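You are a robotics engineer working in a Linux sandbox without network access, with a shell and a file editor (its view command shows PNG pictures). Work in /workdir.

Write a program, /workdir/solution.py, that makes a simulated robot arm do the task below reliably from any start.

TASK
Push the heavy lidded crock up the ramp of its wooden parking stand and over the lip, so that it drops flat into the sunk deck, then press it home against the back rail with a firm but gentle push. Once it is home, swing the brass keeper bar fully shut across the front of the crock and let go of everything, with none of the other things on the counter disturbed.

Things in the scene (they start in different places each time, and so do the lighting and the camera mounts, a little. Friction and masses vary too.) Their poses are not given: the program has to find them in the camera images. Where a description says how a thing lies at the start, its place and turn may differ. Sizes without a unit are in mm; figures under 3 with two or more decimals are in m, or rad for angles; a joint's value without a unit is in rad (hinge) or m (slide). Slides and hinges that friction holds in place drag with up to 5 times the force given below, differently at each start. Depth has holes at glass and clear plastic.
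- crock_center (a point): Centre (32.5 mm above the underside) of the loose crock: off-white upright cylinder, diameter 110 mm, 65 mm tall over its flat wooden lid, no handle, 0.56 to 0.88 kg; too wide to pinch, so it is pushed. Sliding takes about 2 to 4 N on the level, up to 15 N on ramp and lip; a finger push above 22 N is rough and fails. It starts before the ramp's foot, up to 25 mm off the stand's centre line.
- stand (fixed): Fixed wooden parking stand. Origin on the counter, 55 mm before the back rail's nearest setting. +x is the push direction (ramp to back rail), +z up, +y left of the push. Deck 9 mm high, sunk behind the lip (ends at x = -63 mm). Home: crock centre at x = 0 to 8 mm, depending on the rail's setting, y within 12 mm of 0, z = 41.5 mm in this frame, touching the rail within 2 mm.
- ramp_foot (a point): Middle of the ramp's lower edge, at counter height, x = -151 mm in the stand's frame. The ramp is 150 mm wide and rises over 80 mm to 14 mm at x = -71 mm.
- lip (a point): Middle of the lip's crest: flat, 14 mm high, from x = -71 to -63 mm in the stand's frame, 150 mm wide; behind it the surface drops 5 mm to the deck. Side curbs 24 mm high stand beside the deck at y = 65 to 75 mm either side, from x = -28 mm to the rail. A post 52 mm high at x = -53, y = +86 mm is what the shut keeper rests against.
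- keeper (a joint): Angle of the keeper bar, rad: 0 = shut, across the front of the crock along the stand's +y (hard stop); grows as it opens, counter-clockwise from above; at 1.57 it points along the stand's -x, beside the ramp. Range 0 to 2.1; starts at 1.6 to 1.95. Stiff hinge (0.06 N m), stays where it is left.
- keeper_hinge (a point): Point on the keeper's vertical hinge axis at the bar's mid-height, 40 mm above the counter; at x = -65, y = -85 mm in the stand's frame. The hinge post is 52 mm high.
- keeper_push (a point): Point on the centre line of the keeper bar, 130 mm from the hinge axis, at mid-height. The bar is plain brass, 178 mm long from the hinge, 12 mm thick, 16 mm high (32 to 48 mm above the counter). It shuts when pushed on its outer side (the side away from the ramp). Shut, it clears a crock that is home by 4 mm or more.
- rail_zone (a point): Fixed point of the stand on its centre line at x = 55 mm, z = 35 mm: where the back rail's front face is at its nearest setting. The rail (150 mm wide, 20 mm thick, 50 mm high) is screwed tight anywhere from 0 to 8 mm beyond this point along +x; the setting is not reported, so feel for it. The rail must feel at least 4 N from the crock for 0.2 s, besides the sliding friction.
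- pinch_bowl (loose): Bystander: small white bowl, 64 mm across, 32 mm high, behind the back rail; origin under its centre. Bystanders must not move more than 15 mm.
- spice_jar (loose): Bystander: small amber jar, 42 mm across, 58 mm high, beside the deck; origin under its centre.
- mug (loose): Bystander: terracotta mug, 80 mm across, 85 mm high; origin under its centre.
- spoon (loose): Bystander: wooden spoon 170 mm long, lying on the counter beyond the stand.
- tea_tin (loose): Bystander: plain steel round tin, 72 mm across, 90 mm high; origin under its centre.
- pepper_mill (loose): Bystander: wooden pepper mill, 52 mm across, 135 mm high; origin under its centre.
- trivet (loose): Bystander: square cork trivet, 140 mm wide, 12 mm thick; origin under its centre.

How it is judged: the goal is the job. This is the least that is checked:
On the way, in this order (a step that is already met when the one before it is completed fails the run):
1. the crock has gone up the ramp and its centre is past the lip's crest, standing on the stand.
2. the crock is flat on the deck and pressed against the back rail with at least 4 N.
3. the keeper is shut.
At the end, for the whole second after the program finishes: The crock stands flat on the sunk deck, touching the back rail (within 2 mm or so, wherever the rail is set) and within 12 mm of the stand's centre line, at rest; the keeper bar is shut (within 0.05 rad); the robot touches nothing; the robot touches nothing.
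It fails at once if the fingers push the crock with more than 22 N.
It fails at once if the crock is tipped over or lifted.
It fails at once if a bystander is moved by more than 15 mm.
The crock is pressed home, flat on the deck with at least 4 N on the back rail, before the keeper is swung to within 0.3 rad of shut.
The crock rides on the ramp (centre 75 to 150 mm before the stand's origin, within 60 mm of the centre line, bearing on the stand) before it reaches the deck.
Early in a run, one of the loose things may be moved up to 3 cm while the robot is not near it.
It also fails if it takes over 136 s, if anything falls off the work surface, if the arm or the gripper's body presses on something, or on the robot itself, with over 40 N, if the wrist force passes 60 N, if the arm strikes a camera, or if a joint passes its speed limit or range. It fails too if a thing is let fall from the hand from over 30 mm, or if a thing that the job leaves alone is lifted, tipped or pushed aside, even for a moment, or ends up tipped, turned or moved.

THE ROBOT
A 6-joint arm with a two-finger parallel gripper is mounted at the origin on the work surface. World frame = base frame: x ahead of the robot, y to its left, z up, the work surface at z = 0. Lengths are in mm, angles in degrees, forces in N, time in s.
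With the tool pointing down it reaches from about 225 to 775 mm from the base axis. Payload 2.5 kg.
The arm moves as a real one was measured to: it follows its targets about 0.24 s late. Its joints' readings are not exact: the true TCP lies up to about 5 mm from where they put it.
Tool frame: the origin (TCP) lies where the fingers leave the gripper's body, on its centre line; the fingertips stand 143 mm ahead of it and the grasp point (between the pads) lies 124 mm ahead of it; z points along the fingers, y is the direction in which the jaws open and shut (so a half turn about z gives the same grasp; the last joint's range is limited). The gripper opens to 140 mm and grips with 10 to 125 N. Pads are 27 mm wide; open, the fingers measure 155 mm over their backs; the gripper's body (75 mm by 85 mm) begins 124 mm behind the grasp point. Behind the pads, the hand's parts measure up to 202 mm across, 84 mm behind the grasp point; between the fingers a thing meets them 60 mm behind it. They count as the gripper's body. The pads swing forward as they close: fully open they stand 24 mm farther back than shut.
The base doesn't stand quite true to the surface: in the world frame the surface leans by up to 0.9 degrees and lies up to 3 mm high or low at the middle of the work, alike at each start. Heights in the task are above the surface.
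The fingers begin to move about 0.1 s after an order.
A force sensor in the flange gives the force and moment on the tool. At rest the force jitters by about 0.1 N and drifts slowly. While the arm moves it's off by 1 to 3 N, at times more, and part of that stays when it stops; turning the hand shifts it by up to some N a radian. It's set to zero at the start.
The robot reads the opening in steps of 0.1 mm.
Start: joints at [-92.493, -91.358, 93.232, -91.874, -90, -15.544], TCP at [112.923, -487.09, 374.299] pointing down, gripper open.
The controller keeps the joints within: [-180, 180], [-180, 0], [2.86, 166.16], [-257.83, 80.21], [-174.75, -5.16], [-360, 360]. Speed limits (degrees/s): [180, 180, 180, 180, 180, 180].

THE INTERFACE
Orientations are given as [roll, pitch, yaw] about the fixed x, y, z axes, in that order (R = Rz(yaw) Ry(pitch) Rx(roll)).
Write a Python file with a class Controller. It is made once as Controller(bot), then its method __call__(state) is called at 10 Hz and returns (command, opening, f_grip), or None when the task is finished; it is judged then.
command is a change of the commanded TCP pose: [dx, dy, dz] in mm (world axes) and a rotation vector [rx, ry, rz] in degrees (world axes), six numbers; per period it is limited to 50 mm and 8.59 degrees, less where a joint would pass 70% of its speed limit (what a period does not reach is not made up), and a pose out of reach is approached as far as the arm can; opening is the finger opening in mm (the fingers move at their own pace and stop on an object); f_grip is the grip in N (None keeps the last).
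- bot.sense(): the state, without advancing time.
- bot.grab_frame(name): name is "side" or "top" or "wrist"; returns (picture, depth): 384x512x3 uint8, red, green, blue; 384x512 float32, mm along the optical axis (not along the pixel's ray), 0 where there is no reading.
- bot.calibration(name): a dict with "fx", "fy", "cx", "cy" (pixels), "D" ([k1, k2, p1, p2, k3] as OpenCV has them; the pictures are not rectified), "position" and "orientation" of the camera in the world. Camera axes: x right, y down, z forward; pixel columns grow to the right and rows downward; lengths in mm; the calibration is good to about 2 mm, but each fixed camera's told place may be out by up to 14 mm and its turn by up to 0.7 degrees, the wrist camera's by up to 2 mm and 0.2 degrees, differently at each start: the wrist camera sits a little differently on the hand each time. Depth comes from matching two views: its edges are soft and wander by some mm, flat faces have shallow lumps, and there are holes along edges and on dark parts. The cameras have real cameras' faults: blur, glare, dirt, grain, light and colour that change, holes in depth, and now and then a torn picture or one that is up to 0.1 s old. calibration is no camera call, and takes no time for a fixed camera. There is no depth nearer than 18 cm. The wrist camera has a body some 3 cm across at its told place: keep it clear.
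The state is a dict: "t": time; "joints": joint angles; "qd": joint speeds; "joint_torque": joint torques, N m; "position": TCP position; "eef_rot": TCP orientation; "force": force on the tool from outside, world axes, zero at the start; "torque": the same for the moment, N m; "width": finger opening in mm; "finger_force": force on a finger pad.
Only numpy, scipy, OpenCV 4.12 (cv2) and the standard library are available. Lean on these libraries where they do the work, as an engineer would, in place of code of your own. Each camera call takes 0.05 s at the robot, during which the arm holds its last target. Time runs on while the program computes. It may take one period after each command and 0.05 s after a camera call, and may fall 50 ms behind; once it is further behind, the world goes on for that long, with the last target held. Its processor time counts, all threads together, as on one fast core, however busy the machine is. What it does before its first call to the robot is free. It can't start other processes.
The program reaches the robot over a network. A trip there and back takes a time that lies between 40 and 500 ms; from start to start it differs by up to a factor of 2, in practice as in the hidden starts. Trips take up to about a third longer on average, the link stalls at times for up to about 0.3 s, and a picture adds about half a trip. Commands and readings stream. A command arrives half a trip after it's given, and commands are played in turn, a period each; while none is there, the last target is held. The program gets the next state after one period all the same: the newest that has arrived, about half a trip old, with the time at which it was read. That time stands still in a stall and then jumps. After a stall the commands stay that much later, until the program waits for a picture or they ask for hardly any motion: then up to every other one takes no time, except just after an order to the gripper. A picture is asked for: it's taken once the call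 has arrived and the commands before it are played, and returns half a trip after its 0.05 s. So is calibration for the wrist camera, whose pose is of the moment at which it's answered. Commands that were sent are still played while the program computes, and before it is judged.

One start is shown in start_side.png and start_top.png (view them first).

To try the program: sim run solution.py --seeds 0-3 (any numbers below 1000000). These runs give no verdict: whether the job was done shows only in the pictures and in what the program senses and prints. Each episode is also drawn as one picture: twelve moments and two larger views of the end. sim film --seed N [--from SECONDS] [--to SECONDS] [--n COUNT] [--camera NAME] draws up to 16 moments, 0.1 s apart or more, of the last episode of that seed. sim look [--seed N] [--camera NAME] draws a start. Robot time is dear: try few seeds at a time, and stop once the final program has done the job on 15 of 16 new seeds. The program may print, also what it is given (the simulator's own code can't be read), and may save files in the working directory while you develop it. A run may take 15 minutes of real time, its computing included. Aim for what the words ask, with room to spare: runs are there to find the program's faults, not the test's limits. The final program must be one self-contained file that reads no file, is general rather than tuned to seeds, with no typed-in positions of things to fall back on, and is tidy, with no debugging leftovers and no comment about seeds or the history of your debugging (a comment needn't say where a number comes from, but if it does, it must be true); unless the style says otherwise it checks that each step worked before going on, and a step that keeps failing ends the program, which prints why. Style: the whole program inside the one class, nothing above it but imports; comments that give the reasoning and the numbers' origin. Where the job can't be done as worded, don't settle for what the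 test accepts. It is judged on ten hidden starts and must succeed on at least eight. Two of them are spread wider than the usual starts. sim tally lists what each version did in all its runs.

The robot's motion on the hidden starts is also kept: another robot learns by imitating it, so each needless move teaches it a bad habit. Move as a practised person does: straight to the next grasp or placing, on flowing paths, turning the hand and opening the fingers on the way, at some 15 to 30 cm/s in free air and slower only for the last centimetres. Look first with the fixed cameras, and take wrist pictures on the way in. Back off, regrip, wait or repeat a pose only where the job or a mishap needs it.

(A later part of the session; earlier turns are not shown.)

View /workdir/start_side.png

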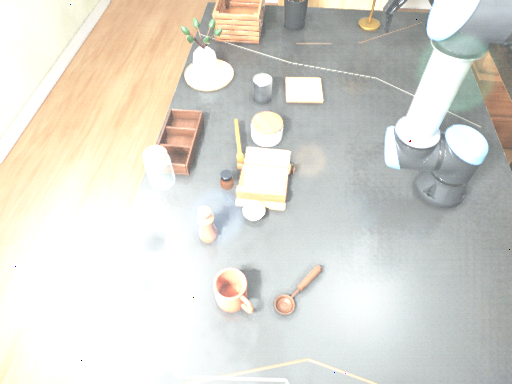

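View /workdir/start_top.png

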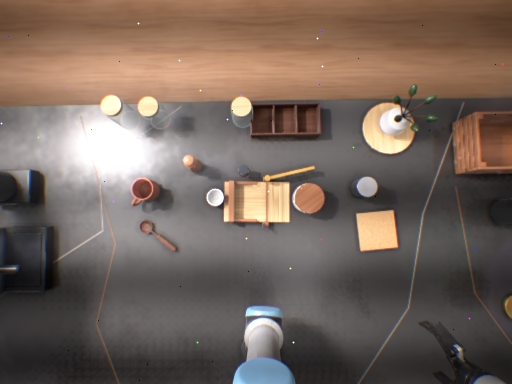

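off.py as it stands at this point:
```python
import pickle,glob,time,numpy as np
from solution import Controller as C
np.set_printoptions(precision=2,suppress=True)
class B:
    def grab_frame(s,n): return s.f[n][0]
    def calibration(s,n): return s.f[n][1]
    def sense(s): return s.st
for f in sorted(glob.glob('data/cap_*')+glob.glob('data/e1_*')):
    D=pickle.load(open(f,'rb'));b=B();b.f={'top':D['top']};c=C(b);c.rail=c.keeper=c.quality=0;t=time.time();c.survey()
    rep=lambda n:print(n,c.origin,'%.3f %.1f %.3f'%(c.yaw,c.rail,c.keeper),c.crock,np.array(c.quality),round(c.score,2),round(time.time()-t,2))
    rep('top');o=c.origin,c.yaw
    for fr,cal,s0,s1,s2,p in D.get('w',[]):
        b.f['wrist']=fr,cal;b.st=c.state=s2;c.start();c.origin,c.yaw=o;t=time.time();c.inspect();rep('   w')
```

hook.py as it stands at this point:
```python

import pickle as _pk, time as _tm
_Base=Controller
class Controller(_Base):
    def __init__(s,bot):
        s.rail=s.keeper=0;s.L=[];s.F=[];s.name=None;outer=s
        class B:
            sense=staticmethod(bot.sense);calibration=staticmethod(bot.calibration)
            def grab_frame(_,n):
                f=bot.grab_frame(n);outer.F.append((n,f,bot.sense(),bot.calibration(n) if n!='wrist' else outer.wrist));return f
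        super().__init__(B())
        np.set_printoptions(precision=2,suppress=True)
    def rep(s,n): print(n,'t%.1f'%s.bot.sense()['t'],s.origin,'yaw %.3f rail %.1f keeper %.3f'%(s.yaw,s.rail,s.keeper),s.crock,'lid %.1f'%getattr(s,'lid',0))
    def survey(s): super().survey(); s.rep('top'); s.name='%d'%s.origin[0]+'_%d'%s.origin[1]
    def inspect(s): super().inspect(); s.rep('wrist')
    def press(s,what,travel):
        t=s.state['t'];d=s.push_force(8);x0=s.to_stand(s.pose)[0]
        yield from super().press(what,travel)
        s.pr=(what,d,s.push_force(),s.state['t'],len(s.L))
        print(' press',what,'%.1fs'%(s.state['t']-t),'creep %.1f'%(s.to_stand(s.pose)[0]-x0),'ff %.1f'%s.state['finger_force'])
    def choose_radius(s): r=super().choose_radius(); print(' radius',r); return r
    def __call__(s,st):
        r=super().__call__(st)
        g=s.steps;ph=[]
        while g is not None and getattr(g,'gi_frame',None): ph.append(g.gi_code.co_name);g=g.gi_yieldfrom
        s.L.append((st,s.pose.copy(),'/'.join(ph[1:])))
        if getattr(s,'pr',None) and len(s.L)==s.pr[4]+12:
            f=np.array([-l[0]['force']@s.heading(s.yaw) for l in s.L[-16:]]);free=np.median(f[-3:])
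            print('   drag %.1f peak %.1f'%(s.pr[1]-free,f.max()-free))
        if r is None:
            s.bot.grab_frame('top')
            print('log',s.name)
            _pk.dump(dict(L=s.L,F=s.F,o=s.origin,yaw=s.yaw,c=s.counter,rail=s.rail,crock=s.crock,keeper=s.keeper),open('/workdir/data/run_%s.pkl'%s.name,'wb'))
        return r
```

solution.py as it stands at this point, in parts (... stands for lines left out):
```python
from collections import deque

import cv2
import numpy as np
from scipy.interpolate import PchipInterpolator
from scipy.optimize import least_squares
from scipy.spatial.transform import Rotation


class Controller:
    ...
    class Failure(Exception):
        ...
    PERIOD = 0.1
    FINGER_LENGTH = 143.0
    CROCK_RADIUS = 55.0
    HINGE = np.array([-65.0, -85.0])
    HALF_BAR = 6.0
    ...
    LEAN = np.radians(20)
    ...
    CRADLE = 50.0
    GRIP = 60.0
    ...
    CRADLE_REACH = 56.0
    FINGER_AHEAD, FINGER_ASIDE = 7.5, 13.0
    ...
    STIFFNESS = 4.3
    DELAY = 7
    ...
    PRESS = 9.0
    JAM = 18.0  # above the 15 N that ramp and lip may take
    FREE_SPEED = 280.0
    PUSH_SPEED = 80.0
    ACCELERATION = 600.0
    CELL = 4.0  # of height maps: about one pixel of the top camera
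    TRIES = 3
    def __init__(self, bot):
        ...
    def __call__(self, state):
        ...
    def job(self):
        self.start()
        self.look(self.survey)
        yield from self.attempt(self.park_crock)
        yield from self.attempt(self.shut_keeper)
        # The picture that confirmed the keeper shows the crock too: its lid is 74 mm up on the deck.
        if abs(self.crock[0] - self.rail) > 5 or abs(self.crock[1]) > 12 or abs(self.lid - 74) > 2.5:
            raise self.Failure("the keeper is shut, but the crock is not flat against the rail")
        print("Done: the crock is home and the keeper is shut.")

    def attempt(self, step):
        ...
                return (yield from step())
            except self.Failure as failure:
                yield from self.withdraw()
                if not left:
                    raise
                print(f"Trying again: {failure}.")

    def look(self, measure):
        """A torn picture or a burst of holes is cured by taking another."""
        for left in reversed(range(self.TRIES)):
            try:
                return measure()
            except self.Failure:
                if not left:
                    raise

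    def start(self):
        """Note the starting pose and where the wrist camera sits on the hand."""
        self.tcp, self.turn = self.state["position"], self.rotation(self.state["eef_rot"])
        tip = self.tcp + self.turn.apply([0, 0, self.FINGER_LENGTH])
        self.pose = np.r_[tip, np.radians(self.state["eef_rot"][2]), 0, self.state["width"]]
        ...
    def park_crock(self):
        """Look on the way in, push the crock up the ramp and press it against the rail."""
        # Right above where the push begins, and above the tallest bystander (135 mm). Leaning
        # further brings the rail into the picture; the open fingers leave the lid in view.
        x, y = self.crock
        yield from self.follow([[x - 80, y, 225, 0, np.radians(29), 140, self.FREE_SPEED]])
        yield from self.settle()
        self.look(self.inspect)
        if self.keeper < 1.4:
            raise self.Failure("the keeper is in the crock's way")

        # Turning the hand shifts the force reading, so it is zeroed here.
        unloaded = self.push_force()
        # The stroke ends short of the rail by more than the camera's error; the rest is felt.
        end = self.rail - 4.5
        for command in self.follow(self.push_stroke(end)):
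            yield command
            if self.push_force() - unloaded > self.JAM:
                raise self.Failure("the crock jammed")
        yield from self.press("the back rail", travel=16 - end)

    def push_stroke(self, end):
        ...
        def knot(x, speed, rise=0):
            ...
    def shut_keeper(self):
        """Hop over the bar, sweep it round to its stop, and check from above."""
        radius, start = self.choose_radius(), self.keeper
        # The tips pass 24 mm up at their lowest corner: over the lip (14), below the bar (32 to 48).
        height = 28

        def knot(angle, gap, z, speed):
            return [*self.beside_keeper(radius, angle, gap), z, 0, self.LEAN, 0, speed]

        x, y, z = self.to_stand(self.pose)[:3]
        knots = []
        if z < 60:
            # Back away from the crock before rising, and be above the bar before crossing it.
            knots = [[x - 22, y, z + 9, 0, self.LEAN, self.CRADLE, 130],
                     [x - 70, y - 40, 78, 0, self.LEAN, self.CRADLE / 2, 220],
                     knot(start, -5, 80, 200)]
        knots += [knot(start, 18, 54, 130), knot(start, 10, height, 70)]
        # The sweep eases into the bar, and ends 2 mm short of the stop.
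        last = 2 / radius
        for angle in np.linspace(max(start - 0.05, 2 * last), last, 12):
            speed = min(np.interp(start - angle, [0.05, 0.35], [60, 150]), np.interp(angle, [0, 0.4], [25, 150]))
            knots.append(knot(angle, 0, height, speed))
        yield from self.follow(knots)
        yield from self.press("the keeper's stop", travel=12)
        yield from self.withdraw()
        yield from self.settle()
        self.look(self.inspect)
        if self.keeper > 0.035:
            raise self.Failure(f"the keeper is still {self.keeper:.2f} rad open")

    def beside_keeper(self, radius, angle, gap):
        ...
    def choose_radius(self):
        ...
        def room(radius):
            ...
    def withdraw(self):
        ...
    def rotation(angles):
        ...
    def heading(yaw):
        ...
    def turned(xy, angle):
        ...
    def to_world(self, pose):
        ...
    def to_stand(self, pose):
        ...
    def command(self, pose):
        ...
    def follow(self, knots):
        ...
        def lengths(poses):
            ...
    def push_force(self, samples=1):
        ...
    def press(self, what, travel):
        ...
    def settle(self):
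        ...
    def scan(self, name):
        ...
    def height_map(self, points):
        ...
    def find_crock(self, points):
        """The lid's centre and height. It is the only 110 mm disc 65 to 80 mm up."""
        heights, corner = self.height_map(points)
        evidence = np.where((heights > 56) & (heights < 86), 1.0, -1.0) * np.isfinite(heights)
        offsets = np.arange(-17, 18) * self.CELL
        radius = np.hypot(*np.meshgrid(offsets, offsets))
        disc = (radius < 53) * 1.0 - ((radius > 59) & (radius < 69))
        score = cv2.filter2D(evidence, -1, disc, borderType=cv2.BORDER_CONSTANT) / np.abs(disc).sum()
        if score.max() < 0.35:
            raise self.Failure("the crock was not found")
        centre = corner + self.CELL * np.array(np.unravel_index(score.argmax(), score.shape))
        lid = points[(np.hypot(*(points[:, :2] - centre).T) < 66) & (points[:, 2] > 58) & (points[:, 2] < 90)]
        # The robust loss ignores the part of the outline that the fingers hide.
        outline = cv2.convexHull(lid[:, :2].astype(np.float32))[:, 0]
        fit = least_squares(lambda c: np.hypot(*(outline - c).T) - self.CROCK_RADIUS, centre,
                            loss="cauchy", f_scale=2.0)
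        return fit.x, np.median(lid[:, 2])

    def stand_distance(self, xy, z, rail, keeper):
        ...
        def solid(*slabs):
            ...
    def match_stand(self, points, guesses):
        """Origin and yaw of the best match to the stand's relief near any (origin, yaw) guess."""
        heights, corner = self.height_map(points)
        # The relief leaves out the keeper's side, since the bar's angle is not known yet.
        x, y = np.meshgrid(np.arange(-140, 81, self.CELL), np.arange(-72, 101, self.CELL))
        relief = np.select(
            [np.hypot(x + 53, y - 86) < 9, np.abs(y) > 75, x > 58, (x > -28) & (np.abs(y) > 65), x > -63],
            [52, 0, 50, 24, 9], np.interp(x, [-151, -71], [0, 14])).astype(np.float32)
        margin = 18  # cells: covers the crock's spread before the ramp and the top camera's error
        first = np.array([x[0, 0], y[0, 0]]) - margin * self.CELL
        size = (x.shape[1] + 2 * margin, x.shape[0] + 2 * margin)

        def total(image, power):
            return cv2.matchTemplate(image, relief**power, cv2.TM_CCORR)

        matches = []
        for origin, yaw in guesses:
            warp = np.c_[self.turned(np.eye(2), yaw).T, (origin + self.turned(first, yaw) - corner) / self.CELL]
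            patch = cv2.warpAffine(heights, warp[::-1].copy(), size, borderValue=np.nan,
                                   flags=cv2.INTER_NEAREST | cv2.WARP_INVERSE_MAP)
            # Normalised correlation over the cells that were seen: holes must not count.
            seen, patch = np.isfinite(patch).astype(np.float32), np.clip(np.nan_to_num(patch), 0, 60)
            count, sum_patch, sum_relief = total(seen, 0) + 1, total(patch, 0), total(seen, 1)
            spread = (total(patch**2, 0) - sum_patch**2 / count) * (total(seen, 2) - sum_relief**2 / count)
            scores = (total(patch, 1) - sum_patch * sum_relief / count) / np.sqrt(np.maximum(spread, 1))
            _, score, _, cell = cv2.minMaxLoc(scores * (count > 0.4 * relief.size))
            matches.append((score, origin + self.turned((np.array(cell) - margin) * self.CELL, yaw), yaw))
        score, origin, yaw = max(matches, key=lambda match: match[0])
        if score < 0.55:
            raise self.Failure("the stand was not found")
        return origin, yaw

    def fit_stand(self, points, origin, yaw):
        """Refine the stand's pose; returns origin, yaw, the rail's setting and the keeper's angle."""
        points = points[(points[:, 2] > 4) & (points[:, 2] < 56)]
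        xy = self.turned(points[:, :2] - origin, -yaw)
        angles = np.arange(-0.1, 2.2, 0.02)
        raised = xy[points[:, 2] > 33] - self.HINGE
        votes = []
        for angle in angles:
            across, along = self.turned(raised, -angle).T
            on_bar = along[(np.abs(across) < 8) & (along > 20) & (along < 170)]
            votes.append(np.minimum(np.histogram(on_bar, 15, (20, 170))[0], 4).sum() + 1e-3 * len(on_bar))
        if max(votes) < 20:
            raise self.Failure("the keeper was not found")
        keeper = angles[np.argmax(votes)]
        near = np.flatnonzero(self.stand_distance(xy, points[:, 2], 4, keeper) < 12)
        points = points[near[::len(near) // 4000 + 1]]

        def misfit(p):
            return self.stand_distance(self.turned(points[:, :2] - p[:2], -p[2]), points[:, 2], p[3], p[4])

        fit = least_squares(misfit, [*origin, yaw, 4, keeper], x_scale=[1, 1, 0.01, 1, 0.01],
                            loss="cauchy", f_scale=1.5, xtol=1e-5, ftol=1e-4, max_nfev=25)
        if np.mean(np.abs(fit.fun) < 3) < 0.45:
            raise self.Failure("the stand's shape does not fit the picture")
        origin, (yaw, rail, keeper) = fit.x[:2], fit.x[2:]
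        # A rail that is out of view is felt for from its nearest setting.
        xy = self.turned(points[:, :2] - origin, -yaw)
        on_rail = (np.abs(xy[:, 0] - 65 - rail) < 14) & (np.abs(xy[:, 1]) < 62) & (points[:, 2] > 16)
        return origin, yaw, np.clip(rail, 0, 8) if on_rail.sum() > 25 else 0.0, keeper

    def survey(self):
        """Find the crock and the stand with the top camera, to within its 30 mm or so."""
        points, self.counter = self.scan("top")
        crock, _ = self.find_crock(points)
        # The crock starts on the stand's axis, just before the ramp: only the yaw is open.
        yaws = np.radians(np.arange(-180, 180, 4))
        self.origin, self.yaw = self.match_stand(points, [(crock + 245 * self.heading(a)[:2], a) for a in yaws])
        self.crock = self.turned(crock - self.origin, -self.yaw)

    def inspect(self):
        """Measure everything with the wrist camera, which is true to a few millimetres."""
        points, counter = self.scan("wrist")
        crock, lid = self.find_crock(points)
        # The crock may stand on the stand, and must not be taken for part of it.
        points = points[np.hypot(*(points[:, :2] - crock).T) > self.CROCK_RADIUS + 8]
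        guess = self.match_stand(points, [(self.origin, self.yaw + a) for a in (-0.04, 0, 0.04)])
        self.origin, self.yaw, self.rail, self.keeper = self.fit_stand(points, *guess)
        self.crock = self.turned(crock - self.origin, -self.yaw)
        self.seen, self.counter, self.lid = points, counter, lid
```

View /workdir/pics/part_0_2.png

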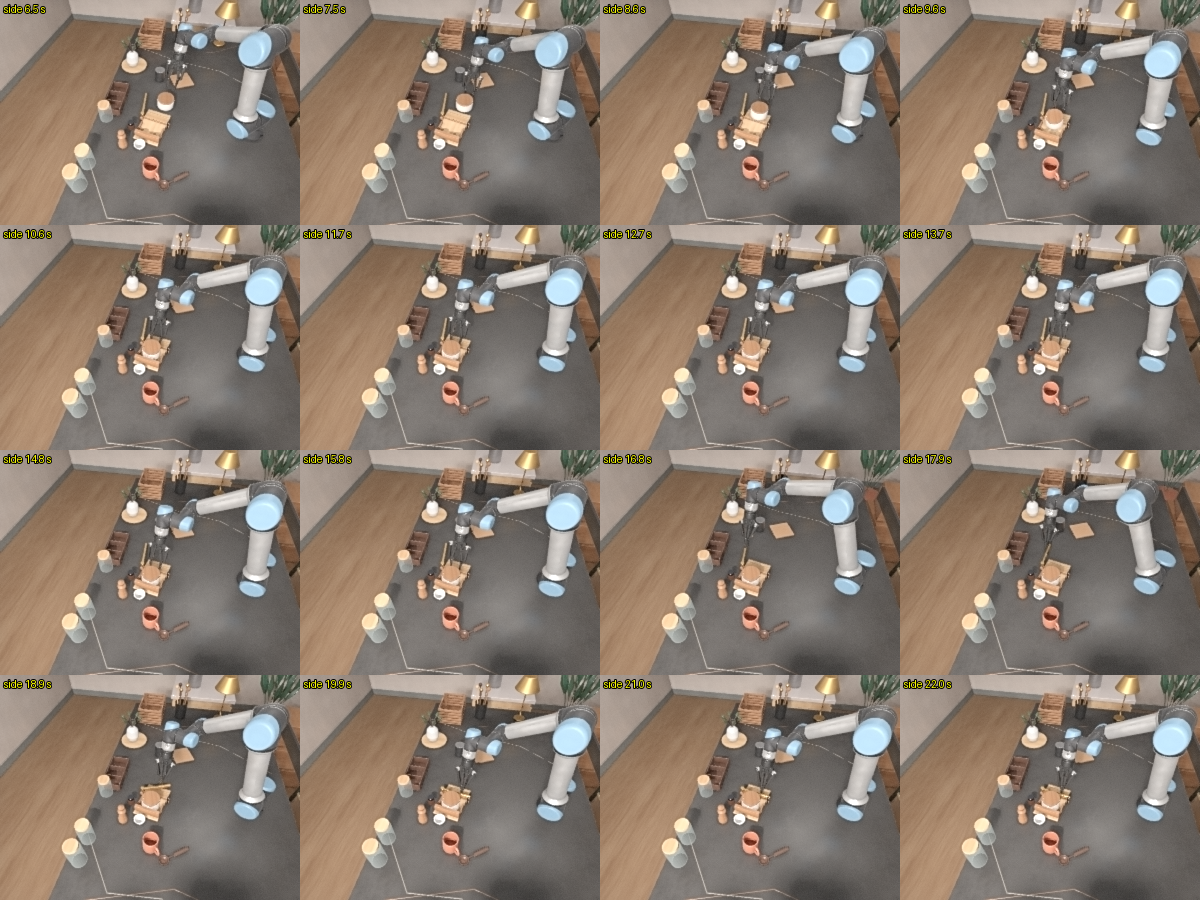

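```bash
cd /workdir; python3 - <<'E'
s=open('solution.py').read()
s=s.replace('''        # The stroke ends short of the rail by more than the camera's error; the rest is felt.
        end = self.rail - 4.5
''','''        # The stroke ends just short of where the rail was seen; the rest is felt. Even a rail
        # 6 mm nearer than seen would be met with less than 22 N.
        end = self.rail - 2.5
''')
s=s.replace("[[x - 80, y, 225,","[[min(x - 80, -220), y, 225,")
s=s.replace('''travel=12)
''','''travel=12)
        self.keeper = 0.0
''')
open('solution.py','w').write(s)
E
rm data/run_*; cat solution.py hook.py > dev.py; sim run dev.py --seeds 4-11 | grep -v -e drawn -e printed
cat > df.py <<'E'
import pickle,glob,cv2,numpy as np,sys,os
ims=[]
for f in sorted(glob.glob('data/run_*'),key=os.path.getmtime)[-int(sys.argv[1]):]:
    D=pickle.load(open(f,'rb'));a=D['F'][0][1];b=D['F'][-1][1]
    d=np.where((a[1]>0)&(b[1]>0),a[1]-b[1],0);d=cv2.medianBlur(d,3)
    im=(a[0][...,::-1]*.6).astype('u1');im[d>9]=(0,255,0);im[d<-9]=(0,0,255)
    im=cv2.resize(im[90:300,90:430],None,fx=1.5,fy=1.5);cv2.putText(im,f[9:],(5,15),0,.5,(255,255,255));ims.append(im)
while len(ims)%3: ims.append(ims[0]*0)
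cv2.imwrite('pics/d.png',np.vstack([np.hstack(ims[i:i+3]) for i in range(0,len(ims),3)]))
E
python3 df.py 8
```

View /workdir/pics/d.png

```text
seed 4: ran (21.83 s, 0.51 s of it while the program computed)
  peaks (forces smoothed over 0.04 s; joint_speed as a share of its limit): {'wrist_N': 13.77, 'joint_speed': 0.37}
    top t0.9 [459.62 189.7 ] yaw 1.396 rail 0.0 keeper 0.000 [-233.    4.] lid 0.0
    wrist t4.7 [472.1  179.89] yaw 1.358 rail 7.6 keeper 1.791 [-229.53   -6.62] lid 65.2
     press the back rail 1.9s creep 2.5 ff 5.6
     radius 120
       drag 3.7 peak 12.9
     press the keeper's stop 1.6s creep 2.5 ff 4.2
       drag 1.8 peak 11.3
    wrist t19.9 [472.44 180.15] yaw 1.355 rail 7.2 keeper -0.003 [ 7.6  -0.28] lid 74.2
    Done: the crock is home and the keeper is shut.
    log 459_189
seed 5: ran (22.37 s, 0.48 s of it while the program computed)
  peaks (forces smoothed over 0.04 s; joint_speed as a share of its limit): {'wrist_N': 12.75, 'joint_speed': 0.31}
    top t1.0 [573.68 146.65] yaw 1.466 rail 0.0 keeper 0.000 [-257.   -8.] lid 0.0
    wrist t5.0 [581.73 148.38] yaw 1.460 rail 0.4 keeper 1.949 [-257.15   -6.14] lid 64.9
     press the back rail 2.1s creep 2.8 ff 4.8
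     radius 120
       drag 2.0 peak 10.9
     press the keeper's stop 1.2s creep 1.9 ff 4.8
       drag 1.4 peak 13.0
    wrist t20.4 [581.58 148.76] yaw 1.456 rail 0.7 keeper -0.005 [ 1.3  -2.28] lid 73.9
    Done: the crock is home and the keeper is shut.
    log 573_146
seed 6: ran (25.02 s, 0.5 s of it while the program computed)
  peaks (forces smoothed over 0.04 s; joint_speed as a share of its limit): {'wrist_N': 11.77, 'joint_speed': 0.35}
    top t1.1 [463.87 205.54] yaw 1.536 rail 0.0 keeper 0.000 [-205.   12.] lid 0.0
    wrist t5.2 [472.46 206.61] yaw 1.505 rail 4.9 keeper 1.647 [-208.98    5.72] lid 64.7
     press the back rail 3.8s creep 6.9 ff 4.6
     radius 120
       drag 2.2 peak 10.8
     press the keeper's stop 2.4s creep 4.3 ff 5.0
       drag 1.6 peak 11.5
    wrist t23.0 [473.47 208.38] yaw 1.500 rail 5.0 keeper -0.004 [ 5.81 -0.71] lid 73.7
    Done: the crock is home and the keeper is shut.
    log 463_205
seed 7: ran (25.06 s, 0.47 s of it while the program computed)
  peaks (forces smoothed over 0.04 s; joint_speed as a share of its limit): {'wrist_N': 13.07, 'joint_speed': 0.33}
    top t1.2 [518.29 251.34] yaw 1.466 rail 0.0 keeper 0.000 [-245.   32.] lid 0.0
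    wrist t5.3 [524.98 250.19] yaw 1.432 rail 6.2 keeper 1.762 [-245.29   19.93] lid 65.0
     press the back rail 3.0s creep 5.5 ff 5.6
     radius 120
       drag 2.6 peak 12.3
     press the keeper's stop 2.5s creep 4.3 ff 4.4
       drag 1.9 peak 12.6
    wrist t22.9 [525.35 251.56] yaw 1.427 rail 6.5 keeper -0.003 [ 6.43 -0.38] lid 74.0
    Done: the crock is home and the keeper is shut.
    log 518_251
seed 8: ran (23.93 s, 0.45 s of it while the program computed)
  peaks (forces smoothed over 0.04 s; joint_speed as a share of its limit): {'wrist_N': 11.32, 'joint_speed': 0.34}
    top t1.1 [400.87 273.36] yaw 1.745 rail 0.0 keeper 0.000 [-205.    8.] lid 0.0
    wrist t5.5 [400.04 284.62] yaw 1.708 rail 1.5 keeper 1.769 [-216.13   -5.38] lid 65.1
     press the back rail 2.5s creep 4.2 ff 4.5
     radius 120
       drag 1.6 peak 10.3
     press the keeper's stop 2.2s creep 3.8 ff 3.7
       drag -0.1 peak 10.7
    wrist t21.8 [399.89 285.31] yaw 1.705 rail 1.0 keeper -0.002 [ 1.13 -0.63] lid 74.0
    Done: the crock is home and the keeper is shut.
    log 400_273
seed 9: ran (20.97 s, 0.49 s of it while the program computed)
  peaks (forces smoothed over 0.04 s; joint_speed as a share of its limit): {'wrist_N': 11.64, 'joint_speed': 0.32}
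    top t0.8 [519.37 146.51] yaw 1.745 rail 0.0 keeper 0.000 [-221.   28.] lid 0.0
    wrist t4.7 [507.73 143.81] yaw 1.708 rail 0.5 keeper 1.760 [-223.88   21.36] lid 65.2
     press the back rail 2.0s creep 2.4 ff 5.1
     radius 120
       drag 2.3 peak 11.8
     press the keeper's stop 1.1s creep 1.6 ff 4.8
       drag 0.4 peak 10.7
    wrist t19.2 [508.56 142.81] yaw 1.705 rail 1.0 keeper -0.008 [ 1.   -0.96] lid 74.2
    Done: the crock is home and the keeper is shut.
    log 519_146
seed 10: ran (25.16 s, 0.5 s of it while the program computed)
  peaks (forces smoothed over 0.04 s; joint_speed as a share of its limit): {'wrist_N': 11.26, 'joint_speed': 0.29}
    top t1.2 [619.41 176.31] yaw 1.396 rail 0.0 keeper 0.000 [-241.  -20.] lid 0.0
    wrist t5.2 [619.98 170.93] yaw 1.390 rail 4.0 keeper 1.944 [-233.26  -18.58] lid 64.9
     press the back rail 2.9s creep 5.0 ff 4.9
     radius 120
       drag 1.9 peak 10.7
     press the keeper's stop 2.7s creep 4.2 ff 3.8
       drag 0.4 peak 10.3
    wrist t23.0 [620.47 172.17] yaw 1.393 rail 3.5 keeper -0.004 [3.98 0.35] lid 73.8
    Done: the crock is home and the keeper is shut.
    log 619_176
seed 11: ran (25.18 s, 0.46 s of it while the program computed)
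  peaks (forces smoothed over 0.04 s; joint_speed as a share of its limit): {'wrist_N': 11.81, 'joint_speed': 0.39}
    top t0.9 [437.67  20.51] yaw 1.326 rail 0.0 keeper 0.000 [-257.   12.] lid 0.0
    wrist t4.5 [457.    11.63] yaw 1.332 rail 7.2 keeper 1.815 [-250.79   21.69] lid 64.8
     press the back rail 3.9s creep 7.0 ff 5.2
     radius 120
       drag 2.9 peak 11.7
     press the keeper's stop 2.8s creep 5.2 ff 3.9
       drag 1.6 peak 10.0
    wrist t23.3 [457.07  12.96] yaw 1.328 rail 7.0 keeper -0.002 [ 8.11 -1.58] lid 73.7
    Done: the crock is home and the keeper is shut.
    log 437_20
8 run
```

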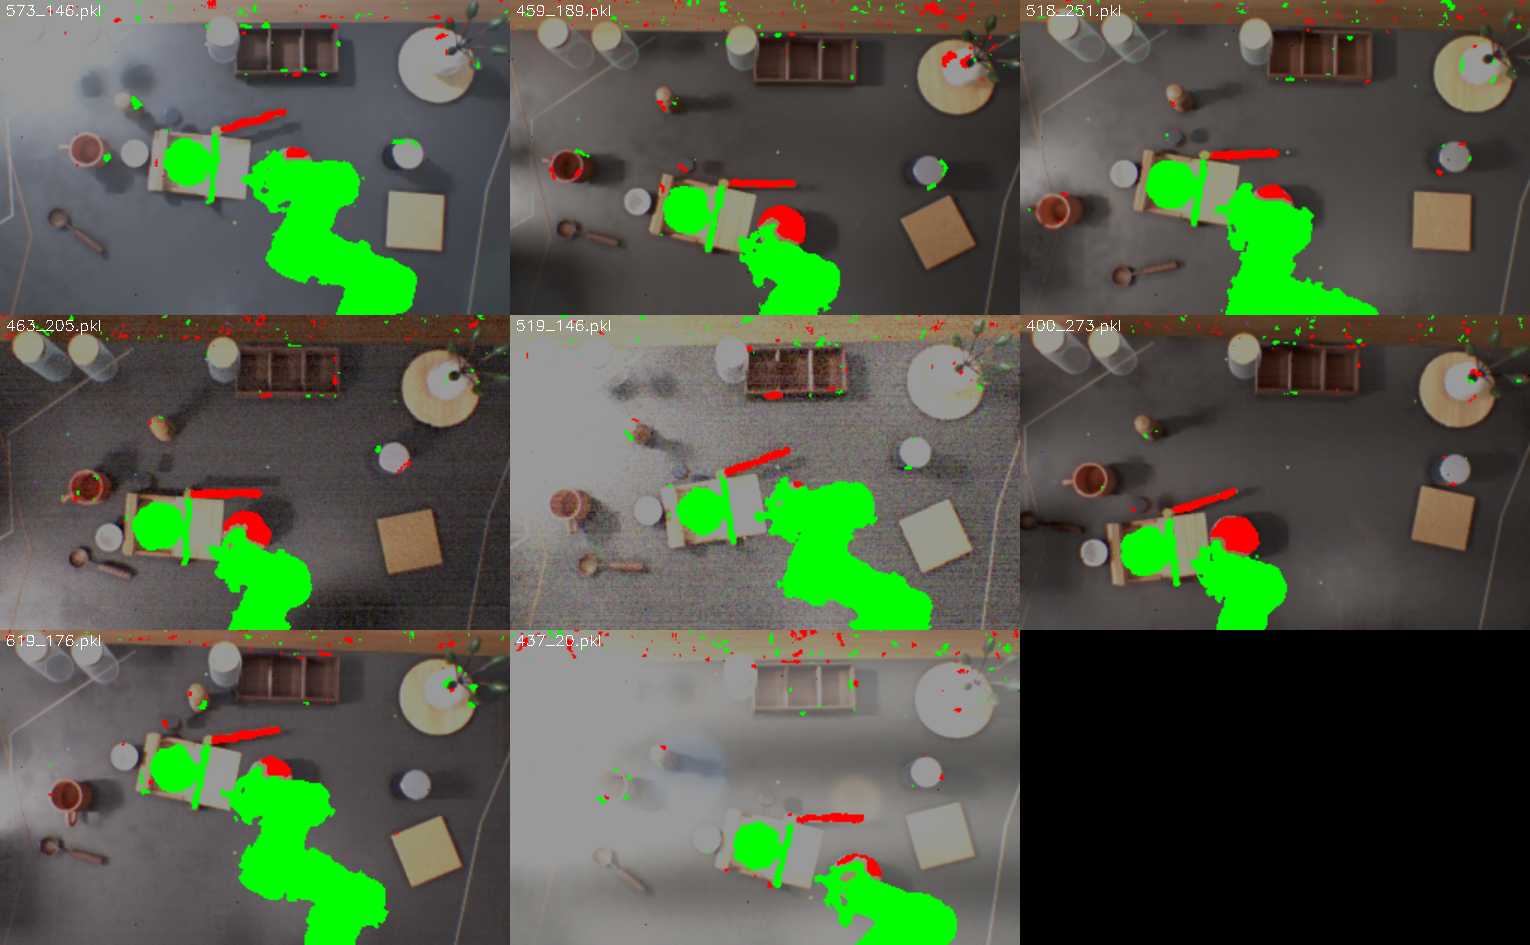

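```bash
cd /workdir; python3 - <<'E'
s=open('solution.py').read()
s=s.replace('''        # The stroke ends just short of where the rail was seen; the rest is felt. Even a rail
        # 6 mm nearer than seen would be met with less than 22 N.
        end = self.rail - 2.5
''','''        # The stroke ends short of where the rail was seen, and the rest is felt. The camera
        # places the contact to about 2.5 mm; twice that error would still stay under 22 N.
        end = self.rail - 4
''')
open('solution.py','w').write(s)
E
cat > off.py <<'E'
import pickle,glob,time,numpy as np
src=open('solution.py').read()
src=src.replace("        if score.max() < 0.35:","        s2=score.copy();i,j=np.unravel_index(score.argmax(),score.shape);s2[max(i-25,0):i+25,max(j-25,0):j+25]=0;Q.extend([score.max(),s2.max()])\n        if score.max() < 0.35:")
src=src.replace("matches.append((score,","CN.append((score,count[cell[::-1]]/relief.size,yaw));matches.append((score,")
src=src.replace("        if score < 0.55:","        Q.extend([*max(CN)[:2],max([c[0] for c in CN if abs(c[2]-yaw)>.4]+[0])]);CN.clear()\n        if score < 0.55:")
src=src.replace("        if np.mean(np.abs(fit.fun)","        Q.extend([max(votes),np.mean(np.abs(fit.fun)<3)])\n        if np.mean(np.abs(fit.fun)")
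src=src.replace("        return origin, yaw, np.clip","        Q.append(on_rail.sum())\n        return origin, yaw, np.clip")
Q=[];CN=[];exec(src);C=Controller
np.set_printoptions(precision=2,suppress=True,linewidth=150)
class B:
    def grab_frame(s,n): return s.f[0]
    def calibration(s,n): return s.f[1]
    def sense(s): return s.st
def rep(n): print(n,c.origin,'%.3f'%c.yaw,c.crock,np.array(Q));Q.clear()
if __name__=='__main__':
  for f in sorted(glob.glob('data/cap_*')):
    D=pickle.load(open(f,'rb'));b=B();c=C(b)
    for n in ('top','side'):
        b.f=D[n]
        try: c.survey()
        except C.Failure as e: print(e)
        rep(n)
  for f in sorted(glob.glob('data/run_*')):
    D=pickle.load(open(f,'rb'));b=B();c=C(b);c.state=D['L'][0][0];b.f=(0,D['F'][1][3]);c.start()
    for n,fr,st,cal in D['F'][:-1]:
        b.f=fr,cal;b.st=st;(c.survey if n=='top' else c.inspect)();rep(n)
E
python3 off.py
```

```text
top [493.32 133.72] 1.326 [-225.   20.] [0.82 0.09 0.9  0.97 0.74]
side [479.26 130.61] 1.326 [-209.   16.] [0.67 0.19 0.89 0.79 0.77]
top [419.15 180.68] 1.606 [-261.   -8.] [0.82 0.14 0.9  0.95 0.78]
side [423.16 186.23] 1.606 [-249.  -12.] [0.61 0.16 0.89 0.81 0.84]
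top [597.2  103.71] 1.326 [-233.    8.] [0.83 0.08 0.91 0.97 0.58]
side [601.58 104.76] 1.326 [-217.   -4.] [0.58 0.2  0.89 0.74 0.58]
top [544.2  261.37] 1.745 [-249.  -16.] [0.82 0.12 0.9  0.95 0.57]
side [554.43 234.85] 1.815 [-241.   -4.] [0.66 0.18 0.9  0.82 0.61]
top [458.82 188.65] 1.396 [-233.    4.] [0.87 0.12 0.9  0.94 0.75]
side [465.77 175.84] 1.396 [-225.    0.] [0.65 0.14 0.9  0.83 0.78]
top [574.2  148.55] 1.466 [-261.   -8.] [0.81 0.09 0.91 0.97 0.71]
side [572.86 143.61] 1.466 [-245.   -8.] [0.61 0.21 0.87 0.78 0.55]
top [517.48 253.55] 1.466 [-245.   28.] [0.87 0.18 0.9  0.94 0.72]
side [524.02 258.33] 1.466 [-241.   28.] [0.69 0.1  0.89 0.87 0.71]
top [464.79 208.68] 1.536 [-213.   16.] [0.85 0.11 0.91 0.94 0.77]
side [473.18 215.6 ] 1.536 [-205.    8.] [0.67 0.15 0.9  0.83 0.78]
top [400.87 273.36] 1.745 [-205.    8.] [0.84 0.11 0.89 0.94 0.66]
wrist [400.04 284.62] 1.708 [-216.13   -5.38] [  0.87   0.22   0.93   0.98   0.    60.93   0.92 439.  ]
wrist [399.89 285.31] 1.705 [ 1.13 -0.63] [  0.87   0.23   0.72   0.61   0.    61.45   0.88 334.  ]
top [437.67  20.51] 1.326 [-257.   12.] [0.83 0.1  0.9  0.97 0.56]
wrist [457.    11.63] 1.332 [-250.79   21.69] [  0.89   0.14   0.93   0.97   0.    60.96   0.91 415.  ]
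wrist [457.07  12.96] 1.328 [ 8.11 -1.58] [  0.88   0.12   0.74   0.62   0.    61.43   0.92 318.  ]
top [459.62 189.7 ] 1.396 [-233.    4.] [0.89 0.12 0.9  0.95 0.76]
wrist [472.1  179.89] 1.358 [-229.53   -6.62] [  0.88   0.16   0.93   0.99   0.    60.88   0.94 474.  ]
wrist [472.44 180.15] 1.355 [ 7.6  -0.28] [  0.85   0.11   0.73   0.62   0.    61.49   0.89 314.  ]
top [463.87 205.54] 1.536 [-205.   12.] [0.86 0.11 0.91 0.95 0.72]
wrist [472.46 206.61] 1.505 [-208.98    5.72] [  0.88   0.16   0.94   0.97   0.    60.96   0.9  453.  ]
wrist [473.47 208.38] 1.500 [ 5.81 -0.71] [  0.88   0.12   0.73   0.62   0.    61.48   0.87 326.  ]
top [518.29 251.34] 1.466 [-245.   32.] [0.85 0.17 0.91 0.95 0.7 ]
wrist [524.98 250.19] 1.432 [-245.29   19.93] [  0.87   0.15   0.94   0.98   0.    60.95   0.88 457.  ]
wrist [525.35 251.56] 1.427 [ 6.43 -0.38] [  0.87   0.11   0.74   0.62   0.    61.47   0.83 326.  ]
top [519.37 146.51] 1.745 [-221.   28.] [0.89 0.1  0.91 0.97 0.62]
wrist [507.73 143.81] 1.708 [-223.88   21.36] [  0.88   0.16   0.92   0.99   0.    60.92   0.77 363.  ]
wrist [508.56 142.81] 1.705 [ 1.   -0.96] [  0.89   0.12   0.71   0.61   0.    61.45   0.89 326.  ]
top [573.68 146.65] 1.466 [-257.   -8.] [0.82 0.08 0.92 0.98 0.69]
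wrist [581.73 148.38] 1.460 [-257.15   -6.14] [  0.86   0.15   0.9    0.94   0.    60.88   0.75 331.  ]
wrist [581.58 148.76] 1.456 [ 1.3  -2.28] [  0.88   0.12   0.73   0.59   0.    61.47   0.87 324.  ]
top [619.41 176.31] 1.396 [-241.  -20.] [0.84 0.12 0.9  0.96 0.57]
wrist [619.98 170.93] 1.390 [-233.26  -18.58] [  0.88   0.17   0.96   0.98   0.    60.97   0.72 362.  ]
wrist [620.47 172.17] 1.393 [3.98 0.35] [  0.89   0.12   0.73   0.62   0.    61.47   0.78 329.  ]
```

```bash
cd /workdir; cp solution.py keep.py; for c in 20 30; do sed -e "s/np.clip(np.nan_to_num(patch), 0, 60)/np.clip(np.nan_to_num(patch), -3, $c)/" -e "s/\[0, 14\])).astype(np.float32)/[0, 14])).clip(0,$c).astype(np.float32)/" keep.py > solution.py; echo clip $c; python3 off.py | awk 'NR<=28'; done; cp keep.py solution.py
```

```text
clip 20
top [488.47 130.8 ] 1.326 [-221.   16.] [0.82 0.09 0.8  0.98 0.46]
side [475.38 131.58] 1.326 [-209.   12.] [0.67 0.19 0.81 0.79 0.5 ]
top [419.15 180.68] 1.606 [-261.   -8.] [0.82 0.14 0.78 0.95 0.47]
side [423.03 190.22] 1.606 [-253.  -12.] [0.61 0.16 0.75 0.81 0.52]
top [596.23  99.82] 1.326 [-229.    8.] [0.83 0.08 0.82 0.98 0.48]
side [602.55 108.64] 1.326 [-221.   -4.] [0.58 0.2  0.78 0.75 0.52]
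top [546.84 261.5 ] 1.815 [-249.    4.] [0.82 0.12 0.8  0.95 0.56]
side [550.54 233.88] 1.815 [-241.   -8.] [0.66 0.18 0.77 0.83 0.45]
top [458.82 188.65] 1.396 [-233.    4.] [0.87 0.12 0.79 0.94 0.47]
side [465.77 175.84] 1.396 [-225.    0.] [0.65 0.14 0.79 0.83 0.47]
top [573.78 144.57] 1.466 [-257.   -8.] [0.81 0.09 0.83 0.98 0.5 ]
side [573.28 147.59] 1.466 [-249.   -8.] [0.61 0.21 0.76 0.78 0.5 ]
top [517.06 249.57] 1.466 [-241.   28.] [0.87 0.18 0.8  0.95 0.53]
side [524.02 258.33] 1.466 [-241.   28.] [0.69 0.1  0.76 0.87 0.54]
top [460.8  208.82] 1.536 [-213.   12.] [0.85 0.11 0.79 0.94 0.5 ]
side [469.33 219.74] 1.536 [-209.    4.] [0.67 0.15 0.81 0.83 0.44]
top [396.23 276.6 ] 1.745 [-209.    4.] [0.84 0.11 0.8  0.93 0.44]
wrist [400.28 284.68] 1.707 [-216.16   -5.21] [  0.87   0.22   0.84   0.98   0.    60.89   0.92 441.  ]
wrist [399.88 285.45] 1.705 [ 0.99 -0.63] [  0.87   0.23   0.81   0.62   0.    61.39   0.87 336.  ]
top [437.67  20.51] 1.326 [-257.   12.] [0.83 0.1  0.8  0.97 0.45]
wrist [457.    11.63] 1.332 [-250.79   21.69] [  0.89   0.14   0.85   0.97   0.    60.96   0.91 415.  ]
wrist [457.07  12.96] 1.328 [ 8.11 -1.58] [  0.88   0.12   0.83   0.62   0.    61.43   0.92 318.  ]
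top [459.62 189.7 ] 1.396 [-233.    4.] [0.89 0.12 0.79 0.95 0.47]
wrist [472.1  179.89] 1.358 [-229.53   -6.62] [  0.88   0.16   0.87   0.99   0.    60.88   0.94 474.  ]
wrist [472.49 180.2 ] 1.355 [ 7.54 -0.25] [  0.85   0.11   0.83   0.62   0.    61.57   0.89 313.  ]
top [463.87 205.54] 1.536 [-205.   12.] [0.86 0.11 0.79 0.95 0.45]
wrist [472.46 206.61] 1.505 [-208.98    5.72] [  0.88   0.16   0.86   0.97   0.    60.96   0.9  453.  ]
wrist [473.45 208.5 ] 1.501 [ 5.69 -0.74] [  0.88   0.12   0.83   0.62   0.    61.3    0.86 330.  ]
clip 30
top [493.32 133.72] 1.326 [-225.   20.] [0.82 0.09 0.85 0.97 0.58]
side [474.41 127.7 ] 1.326 [-205.   12.] [0.67 0.19 0.83 0.79 0.64]
top [419.15 180.68] 1.606 [-261.   -8.] [0.82 0.14 0.85 0.95 0.64]
side [424.28 179.63] 1.536 [-241.  -28.] [0.61 0.16 0.81 0.8  0.7 ]
top [597.2  103.71] 1.326 [-233.    8.] [0.83 0.08 0.87 0.97 0.48]
side [601.58 104.76] 1.326 [-217.   -4.] [0.58 0.2  0.82 0.74 0.52]
top [546.84 261.5 ] 1.815 [-249.    4.] [0.82 0.12 0.85 0.95 0.5 ]
side [554.43 234.85] 1.815 [-241.   -4.] [0.66 0.18 0.82 0.82 0.53]
top [458.82 188.65] 1.396 [-233.    4.] [0.87 0.12 0.85 0.94 0.62]
side [465.08 171.91] 1.396 [-221.    0.] [0.65 0.14 0.84 0.83 0.64]
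top [573.78 144.57] 1.466 [-257.   -8.] [0.81 0.09 0.88 0.98 0.59]
side [572.86 143.61] 1.466 [-245.   -8.] [0.61 0.21 0.79 0.78 0.49]
top [517.48 253.55] 1.466 [-245.   28.] [0.87 0.18 0.85 0.94 0.59]
side [524.02 258.33] 1.466 [-241.   28.] [0.69 0.1  0.81 0.87 0.6 ]
top [464.79 208.68] 1.536 [-213.   16.] [0.85 0.11 0.85 0.94 0.65]
side [469.19 215.74] 1.536 [-205.    4.] [0.67 0.15 0.85 0.83 0.63]
top [396.93 272.66] 1.745 [-205.    4.] [0.84 0.11 0.84 0.94 0.56]
wrist [400.04 284.62] 1.708 [-216.13   -5.37] [  0.87   0.22   0.88   0.98   0.    60.92   0.92 439.  ]
wrist [399.92 285.5 ] 1.704 [ 0.95 -0.57] [  0.87   0.23   0.76   0.62   0.    61.45   0.88 334.  ]
top [437.67  20.51] 1.326 [-257.   12.] [0.83 0.1  0.86 0.97 0.45]
wrist [457.    11.63] 1.332 [-250.79   21.69] [  0.89   0.14   0.88   0.97   0.    60.96   0.91 415.  ]
wrist [457.07  12.96] 1.328 [ 8.11 -1.58] [  0.88   0.12   0.77   0.62   0.    61.43   0.92 318.  ]
top [459.62 189.7 ] 1.396 [-233.    4.] [0.89 0.12 0.84 0.95 0.63]
wrist [472.1  179.89] 1.358 [-229.53   -6.62] [  0.88   0.16   0.9    0.99   0.    60.88   0.94 474.  ]
wrist [472.44 180.15] 1.355 [ 7.6  -0.28] [  0.85   0.11   0.77   0.62   0.    61.49   0.89 314.  ]
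top [463.87 205.54] 1.536 [-205.   12.] [0.86 0.11 0.86 0.95 0.6 ]
wrist [472.46 206.61] 1.505 [-208.98    5.72] [  0.88   0.16   0.9    0.97   0.    60.96   0.9  453.  ]
wrist [473.45 208.5 ] 1.501 [ 5.69 -0.74] [  0.88   0.12   0.76   0.62   0.    61.3    0.86 330.  ]
```

```bash
cd /workdir; python3 - <<'E'
s=open('solution.py').read()
a=s.index("        # The relief leaves out"); b=s.index("        margin = 18")
s=s[:a]+'''        # The relief leaves out the keeper's side, since the bar's angle is not known yet. Heights
        # are capped so that ramp, deck and curbs count too: a rail alone resembles any wall.
        cap = 20
        x, y = np.meshgrid(np.arange(-140, 81, self.CELL), np.arange(-72, 101, self.CELL))
        post, walls = np.hypot(x + 53, y - 86) < 9, (x > 58) | ((x > -28) & (np.abs(y) > 65))
        relief = np.select([post, np.abs(y) > 75, walls, x > -63], [cap, 0, cap, 9],
                           np.interp(x, [-151, -71], [0, 14])).astype(np.float32)
'''+s[b:]
s=s.replace("np.clip(np.nan_to_num(patch), 0, 60)","np.clip(np.nan_to_num(patch), -3, cap)")
s=s.replace("        if score < 0.55:","        if score < 0.6:  # in trials the stand scored about 0.8, other things about 0.5")
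s=s.replace("        self.look(self.survey)\n",'        self.look(self.survey, ("top", "side", "top"))\n')
s=s.replace('''    def look(self, measure):
        """A torn picture or a burst of holes is cured by taking another."""
        for left in reversed(range(self.TRIES)):
            try:
                return measure()
            except self.Failure:
                if not left:
                    raise
''','''    def look(self, measure, cameras=("wrist",) * TRIES):
        """Measure from one picture; if it is torn or full of holes, from the next."""
        for camera in cameras[:-1]:
            with suppress(self.Failure):
                return measure(*self.scan(camera))
        return measure(*self.scan(cameras[-1]))
''')
s=s.replace("import deque\n","import deque\nfrom contextlib import suppress\n")
s=s.replace('''    def survey(self):
        """Find the crock and the stand with the top camera, to within its 30 mm or so."""
        points, self.counter = self.scan("top")
''','''    def survey(self, points, counter):
        """Find the crock and the stand with a fixed camera, to within its 30 mm or so."""
''')
s=s.replace('''        self.crock = self.turned(crock - self.origin, -self.yaw)

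    def inspect(self):''','''        self.crock, self.counter = self.turned(crock - self.origin, -self.yaw), counter

    def inspect(self, points, counter):''')
s=s.replace('''        points, counter = self.scan("wrist")
''','')
open('solution.py','w').write(s)
h=open('hook.py').read()
h=h.replace("survey(s): super().survey()","survey(s,*a): super().survey(*a)").replace("inspect(s): super().inspect()","inspect(s,*a): super().inspect(*a)")
open('hook.py','w').write(h)
E
cat > f1.py <<'E'
_B2=Controller
class Controller(_B2):
    n=0;m=0
    def push_force(s,samples=1):
        f=super().push_force(samples)
        if s.n==0 and -150<s.to_stand(s.pose)[0]<-120 and s.pose[2]<50: s.n=1; return f+30
        return f
    def beside_keeper(s,r,a,g): return super().beside_keeper(r,max(a,.25) if s.m==0 else a,g)
    def press(s,what,travel):
        if 'keeper' in what and s.m==0: s.m=1; return
        yield from super().press(what,travel)
E
cat > f2.py <<'E'
_B2=Controller
class Controller(_B2):
    n=0
    def inspect(s,*a):
        super().inspect(*a)
        if s.n==0: s.n=1; s.crock=s.crock+[-10,-26 if s.crock[1]>0 else 26]
E
cat solution.py hook.py f1.py > dev1.py; cat solution.py hook.py f2.py > dev2.py; sim run dev1.py --seeds 12; sim run dev2.py --seeds 13-14
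```

```text
seed 12: ran (33.44 s, 0.59 s of it while the program computed)
  peaks (forces smoothed over 0.04 s; joint_speed as a share of its limit): {'wrist_N': 11.44, 'joint_speed': 0.37}
  printed:
    top t1.0 [456.69 107.53] yaw 1.396 rail 0.0 keeper 0.000 [-241.  -12.] lid 0.0
    wrist t4.9 [458.51  90.83] yaw 1.408 rail 7.3 keeper 1.900 [-240.55  -14.34] lid 64.8
    Trying again: the crock jammed.
    wrist t11.8 [459.18  91.03] yaw 1.404 rail 6.9 keeper 1.902 [-98.56   0.64] lid 73.9
     press the back rail 3.4s creep 6.7 ff 4.9
     radius 120
       drag 2.4 peak 10.6
    wrist t25.4 [459.09  91.93] yaw 1.400 rail 7.1 keeper 0.292 [ 7.12 -0.36] lid 73.7
    Trying again: the keeper is still 0.29 rad open.
     radius 80
     press the keeper's stop 1.6s creep 2.1 ff 4.1
       drag 0.0 peak 9.1
    wrist t31.4 [459.25  92.59] yaw 1.401 rail 6.7 keeper -0.002 [ 8.17 -0.4 ] lid 73.7
    Done: the crock is home and the keeper is shut.
    log 456_107
seed 12 drawn, picture: /workdir/pics/film_27_12.png
1 run
seed 13: ran (23.34 s, 0.47 s of it while the program computed)
  peaks (forces smoothed over 0.04 s; joint_speed as a share of its limit): {'wrist_N': 12.01, 'joint_speed': 0.31}
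  printed:
    top t1.1 [579.64 165.99] yaw 1.466 rail 0.0 keeper 0.000 [-261.   24.] lid 0.0
    wrist t5.2 [576.92 153.48] yaw 1.441 rail 7.4 keeper 1.957 [-256.55   22.26] lid 65.0
     press the back rail 2.1s creep 2.6 ff 5.1
     radius 120
       drag 2.3 peak 11.7
     press the keeper's stop 1.3s creep 1.9 ff 4.0
       drag -0.4 peak 10.2
    wrist t21.3 [576.53 153.9 ] yaw 1.446 rail 6.9 keeper 0.001 [7.77 3.  ] lid 74.1
    Done: the crock is home and the keeper is shut.
    log 579_165
seed 14: ran (25.07 s, 0.5 s of it while the program computed)
  peaks (forces smoothed over 0.04 s; joint_speed as a share of its limit): {'wrist_N': 12.76, 'joint_speed': 0.33}
  printed:
    top t0.9 [446.26 206.35] yaw 1.745 rail 0.0 keeper 0.000 [-225.    4.] lid 0.0
    wrist t5.0 [455.43 194.16] yaw 1.748 rail 4.0 keeper 1.801 [-226.14    3.76] lid 64.8
     press the back rail 4.2s creep 7.3 ff 5.5
     radius 120
       drag 2.7 peak 12.1
     press the keeper's stop 2.2s creep 3.9 ff 3.7
       drag 1.5 peak 9.9
    wrist t23.1 [455.52 195.4 ] yaw 1.742 rail 3.0 keeper -0.004 [ 4.28 -0.24] lid 73.8
    Done: the crock is home and the keeper is shut.
    log 446_206
seed 13 drawn, picture: /workdir/pics/film_29_13.png
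seed 14 drawn, picture: /workdir/pics/film_29_14.png
2 run
```

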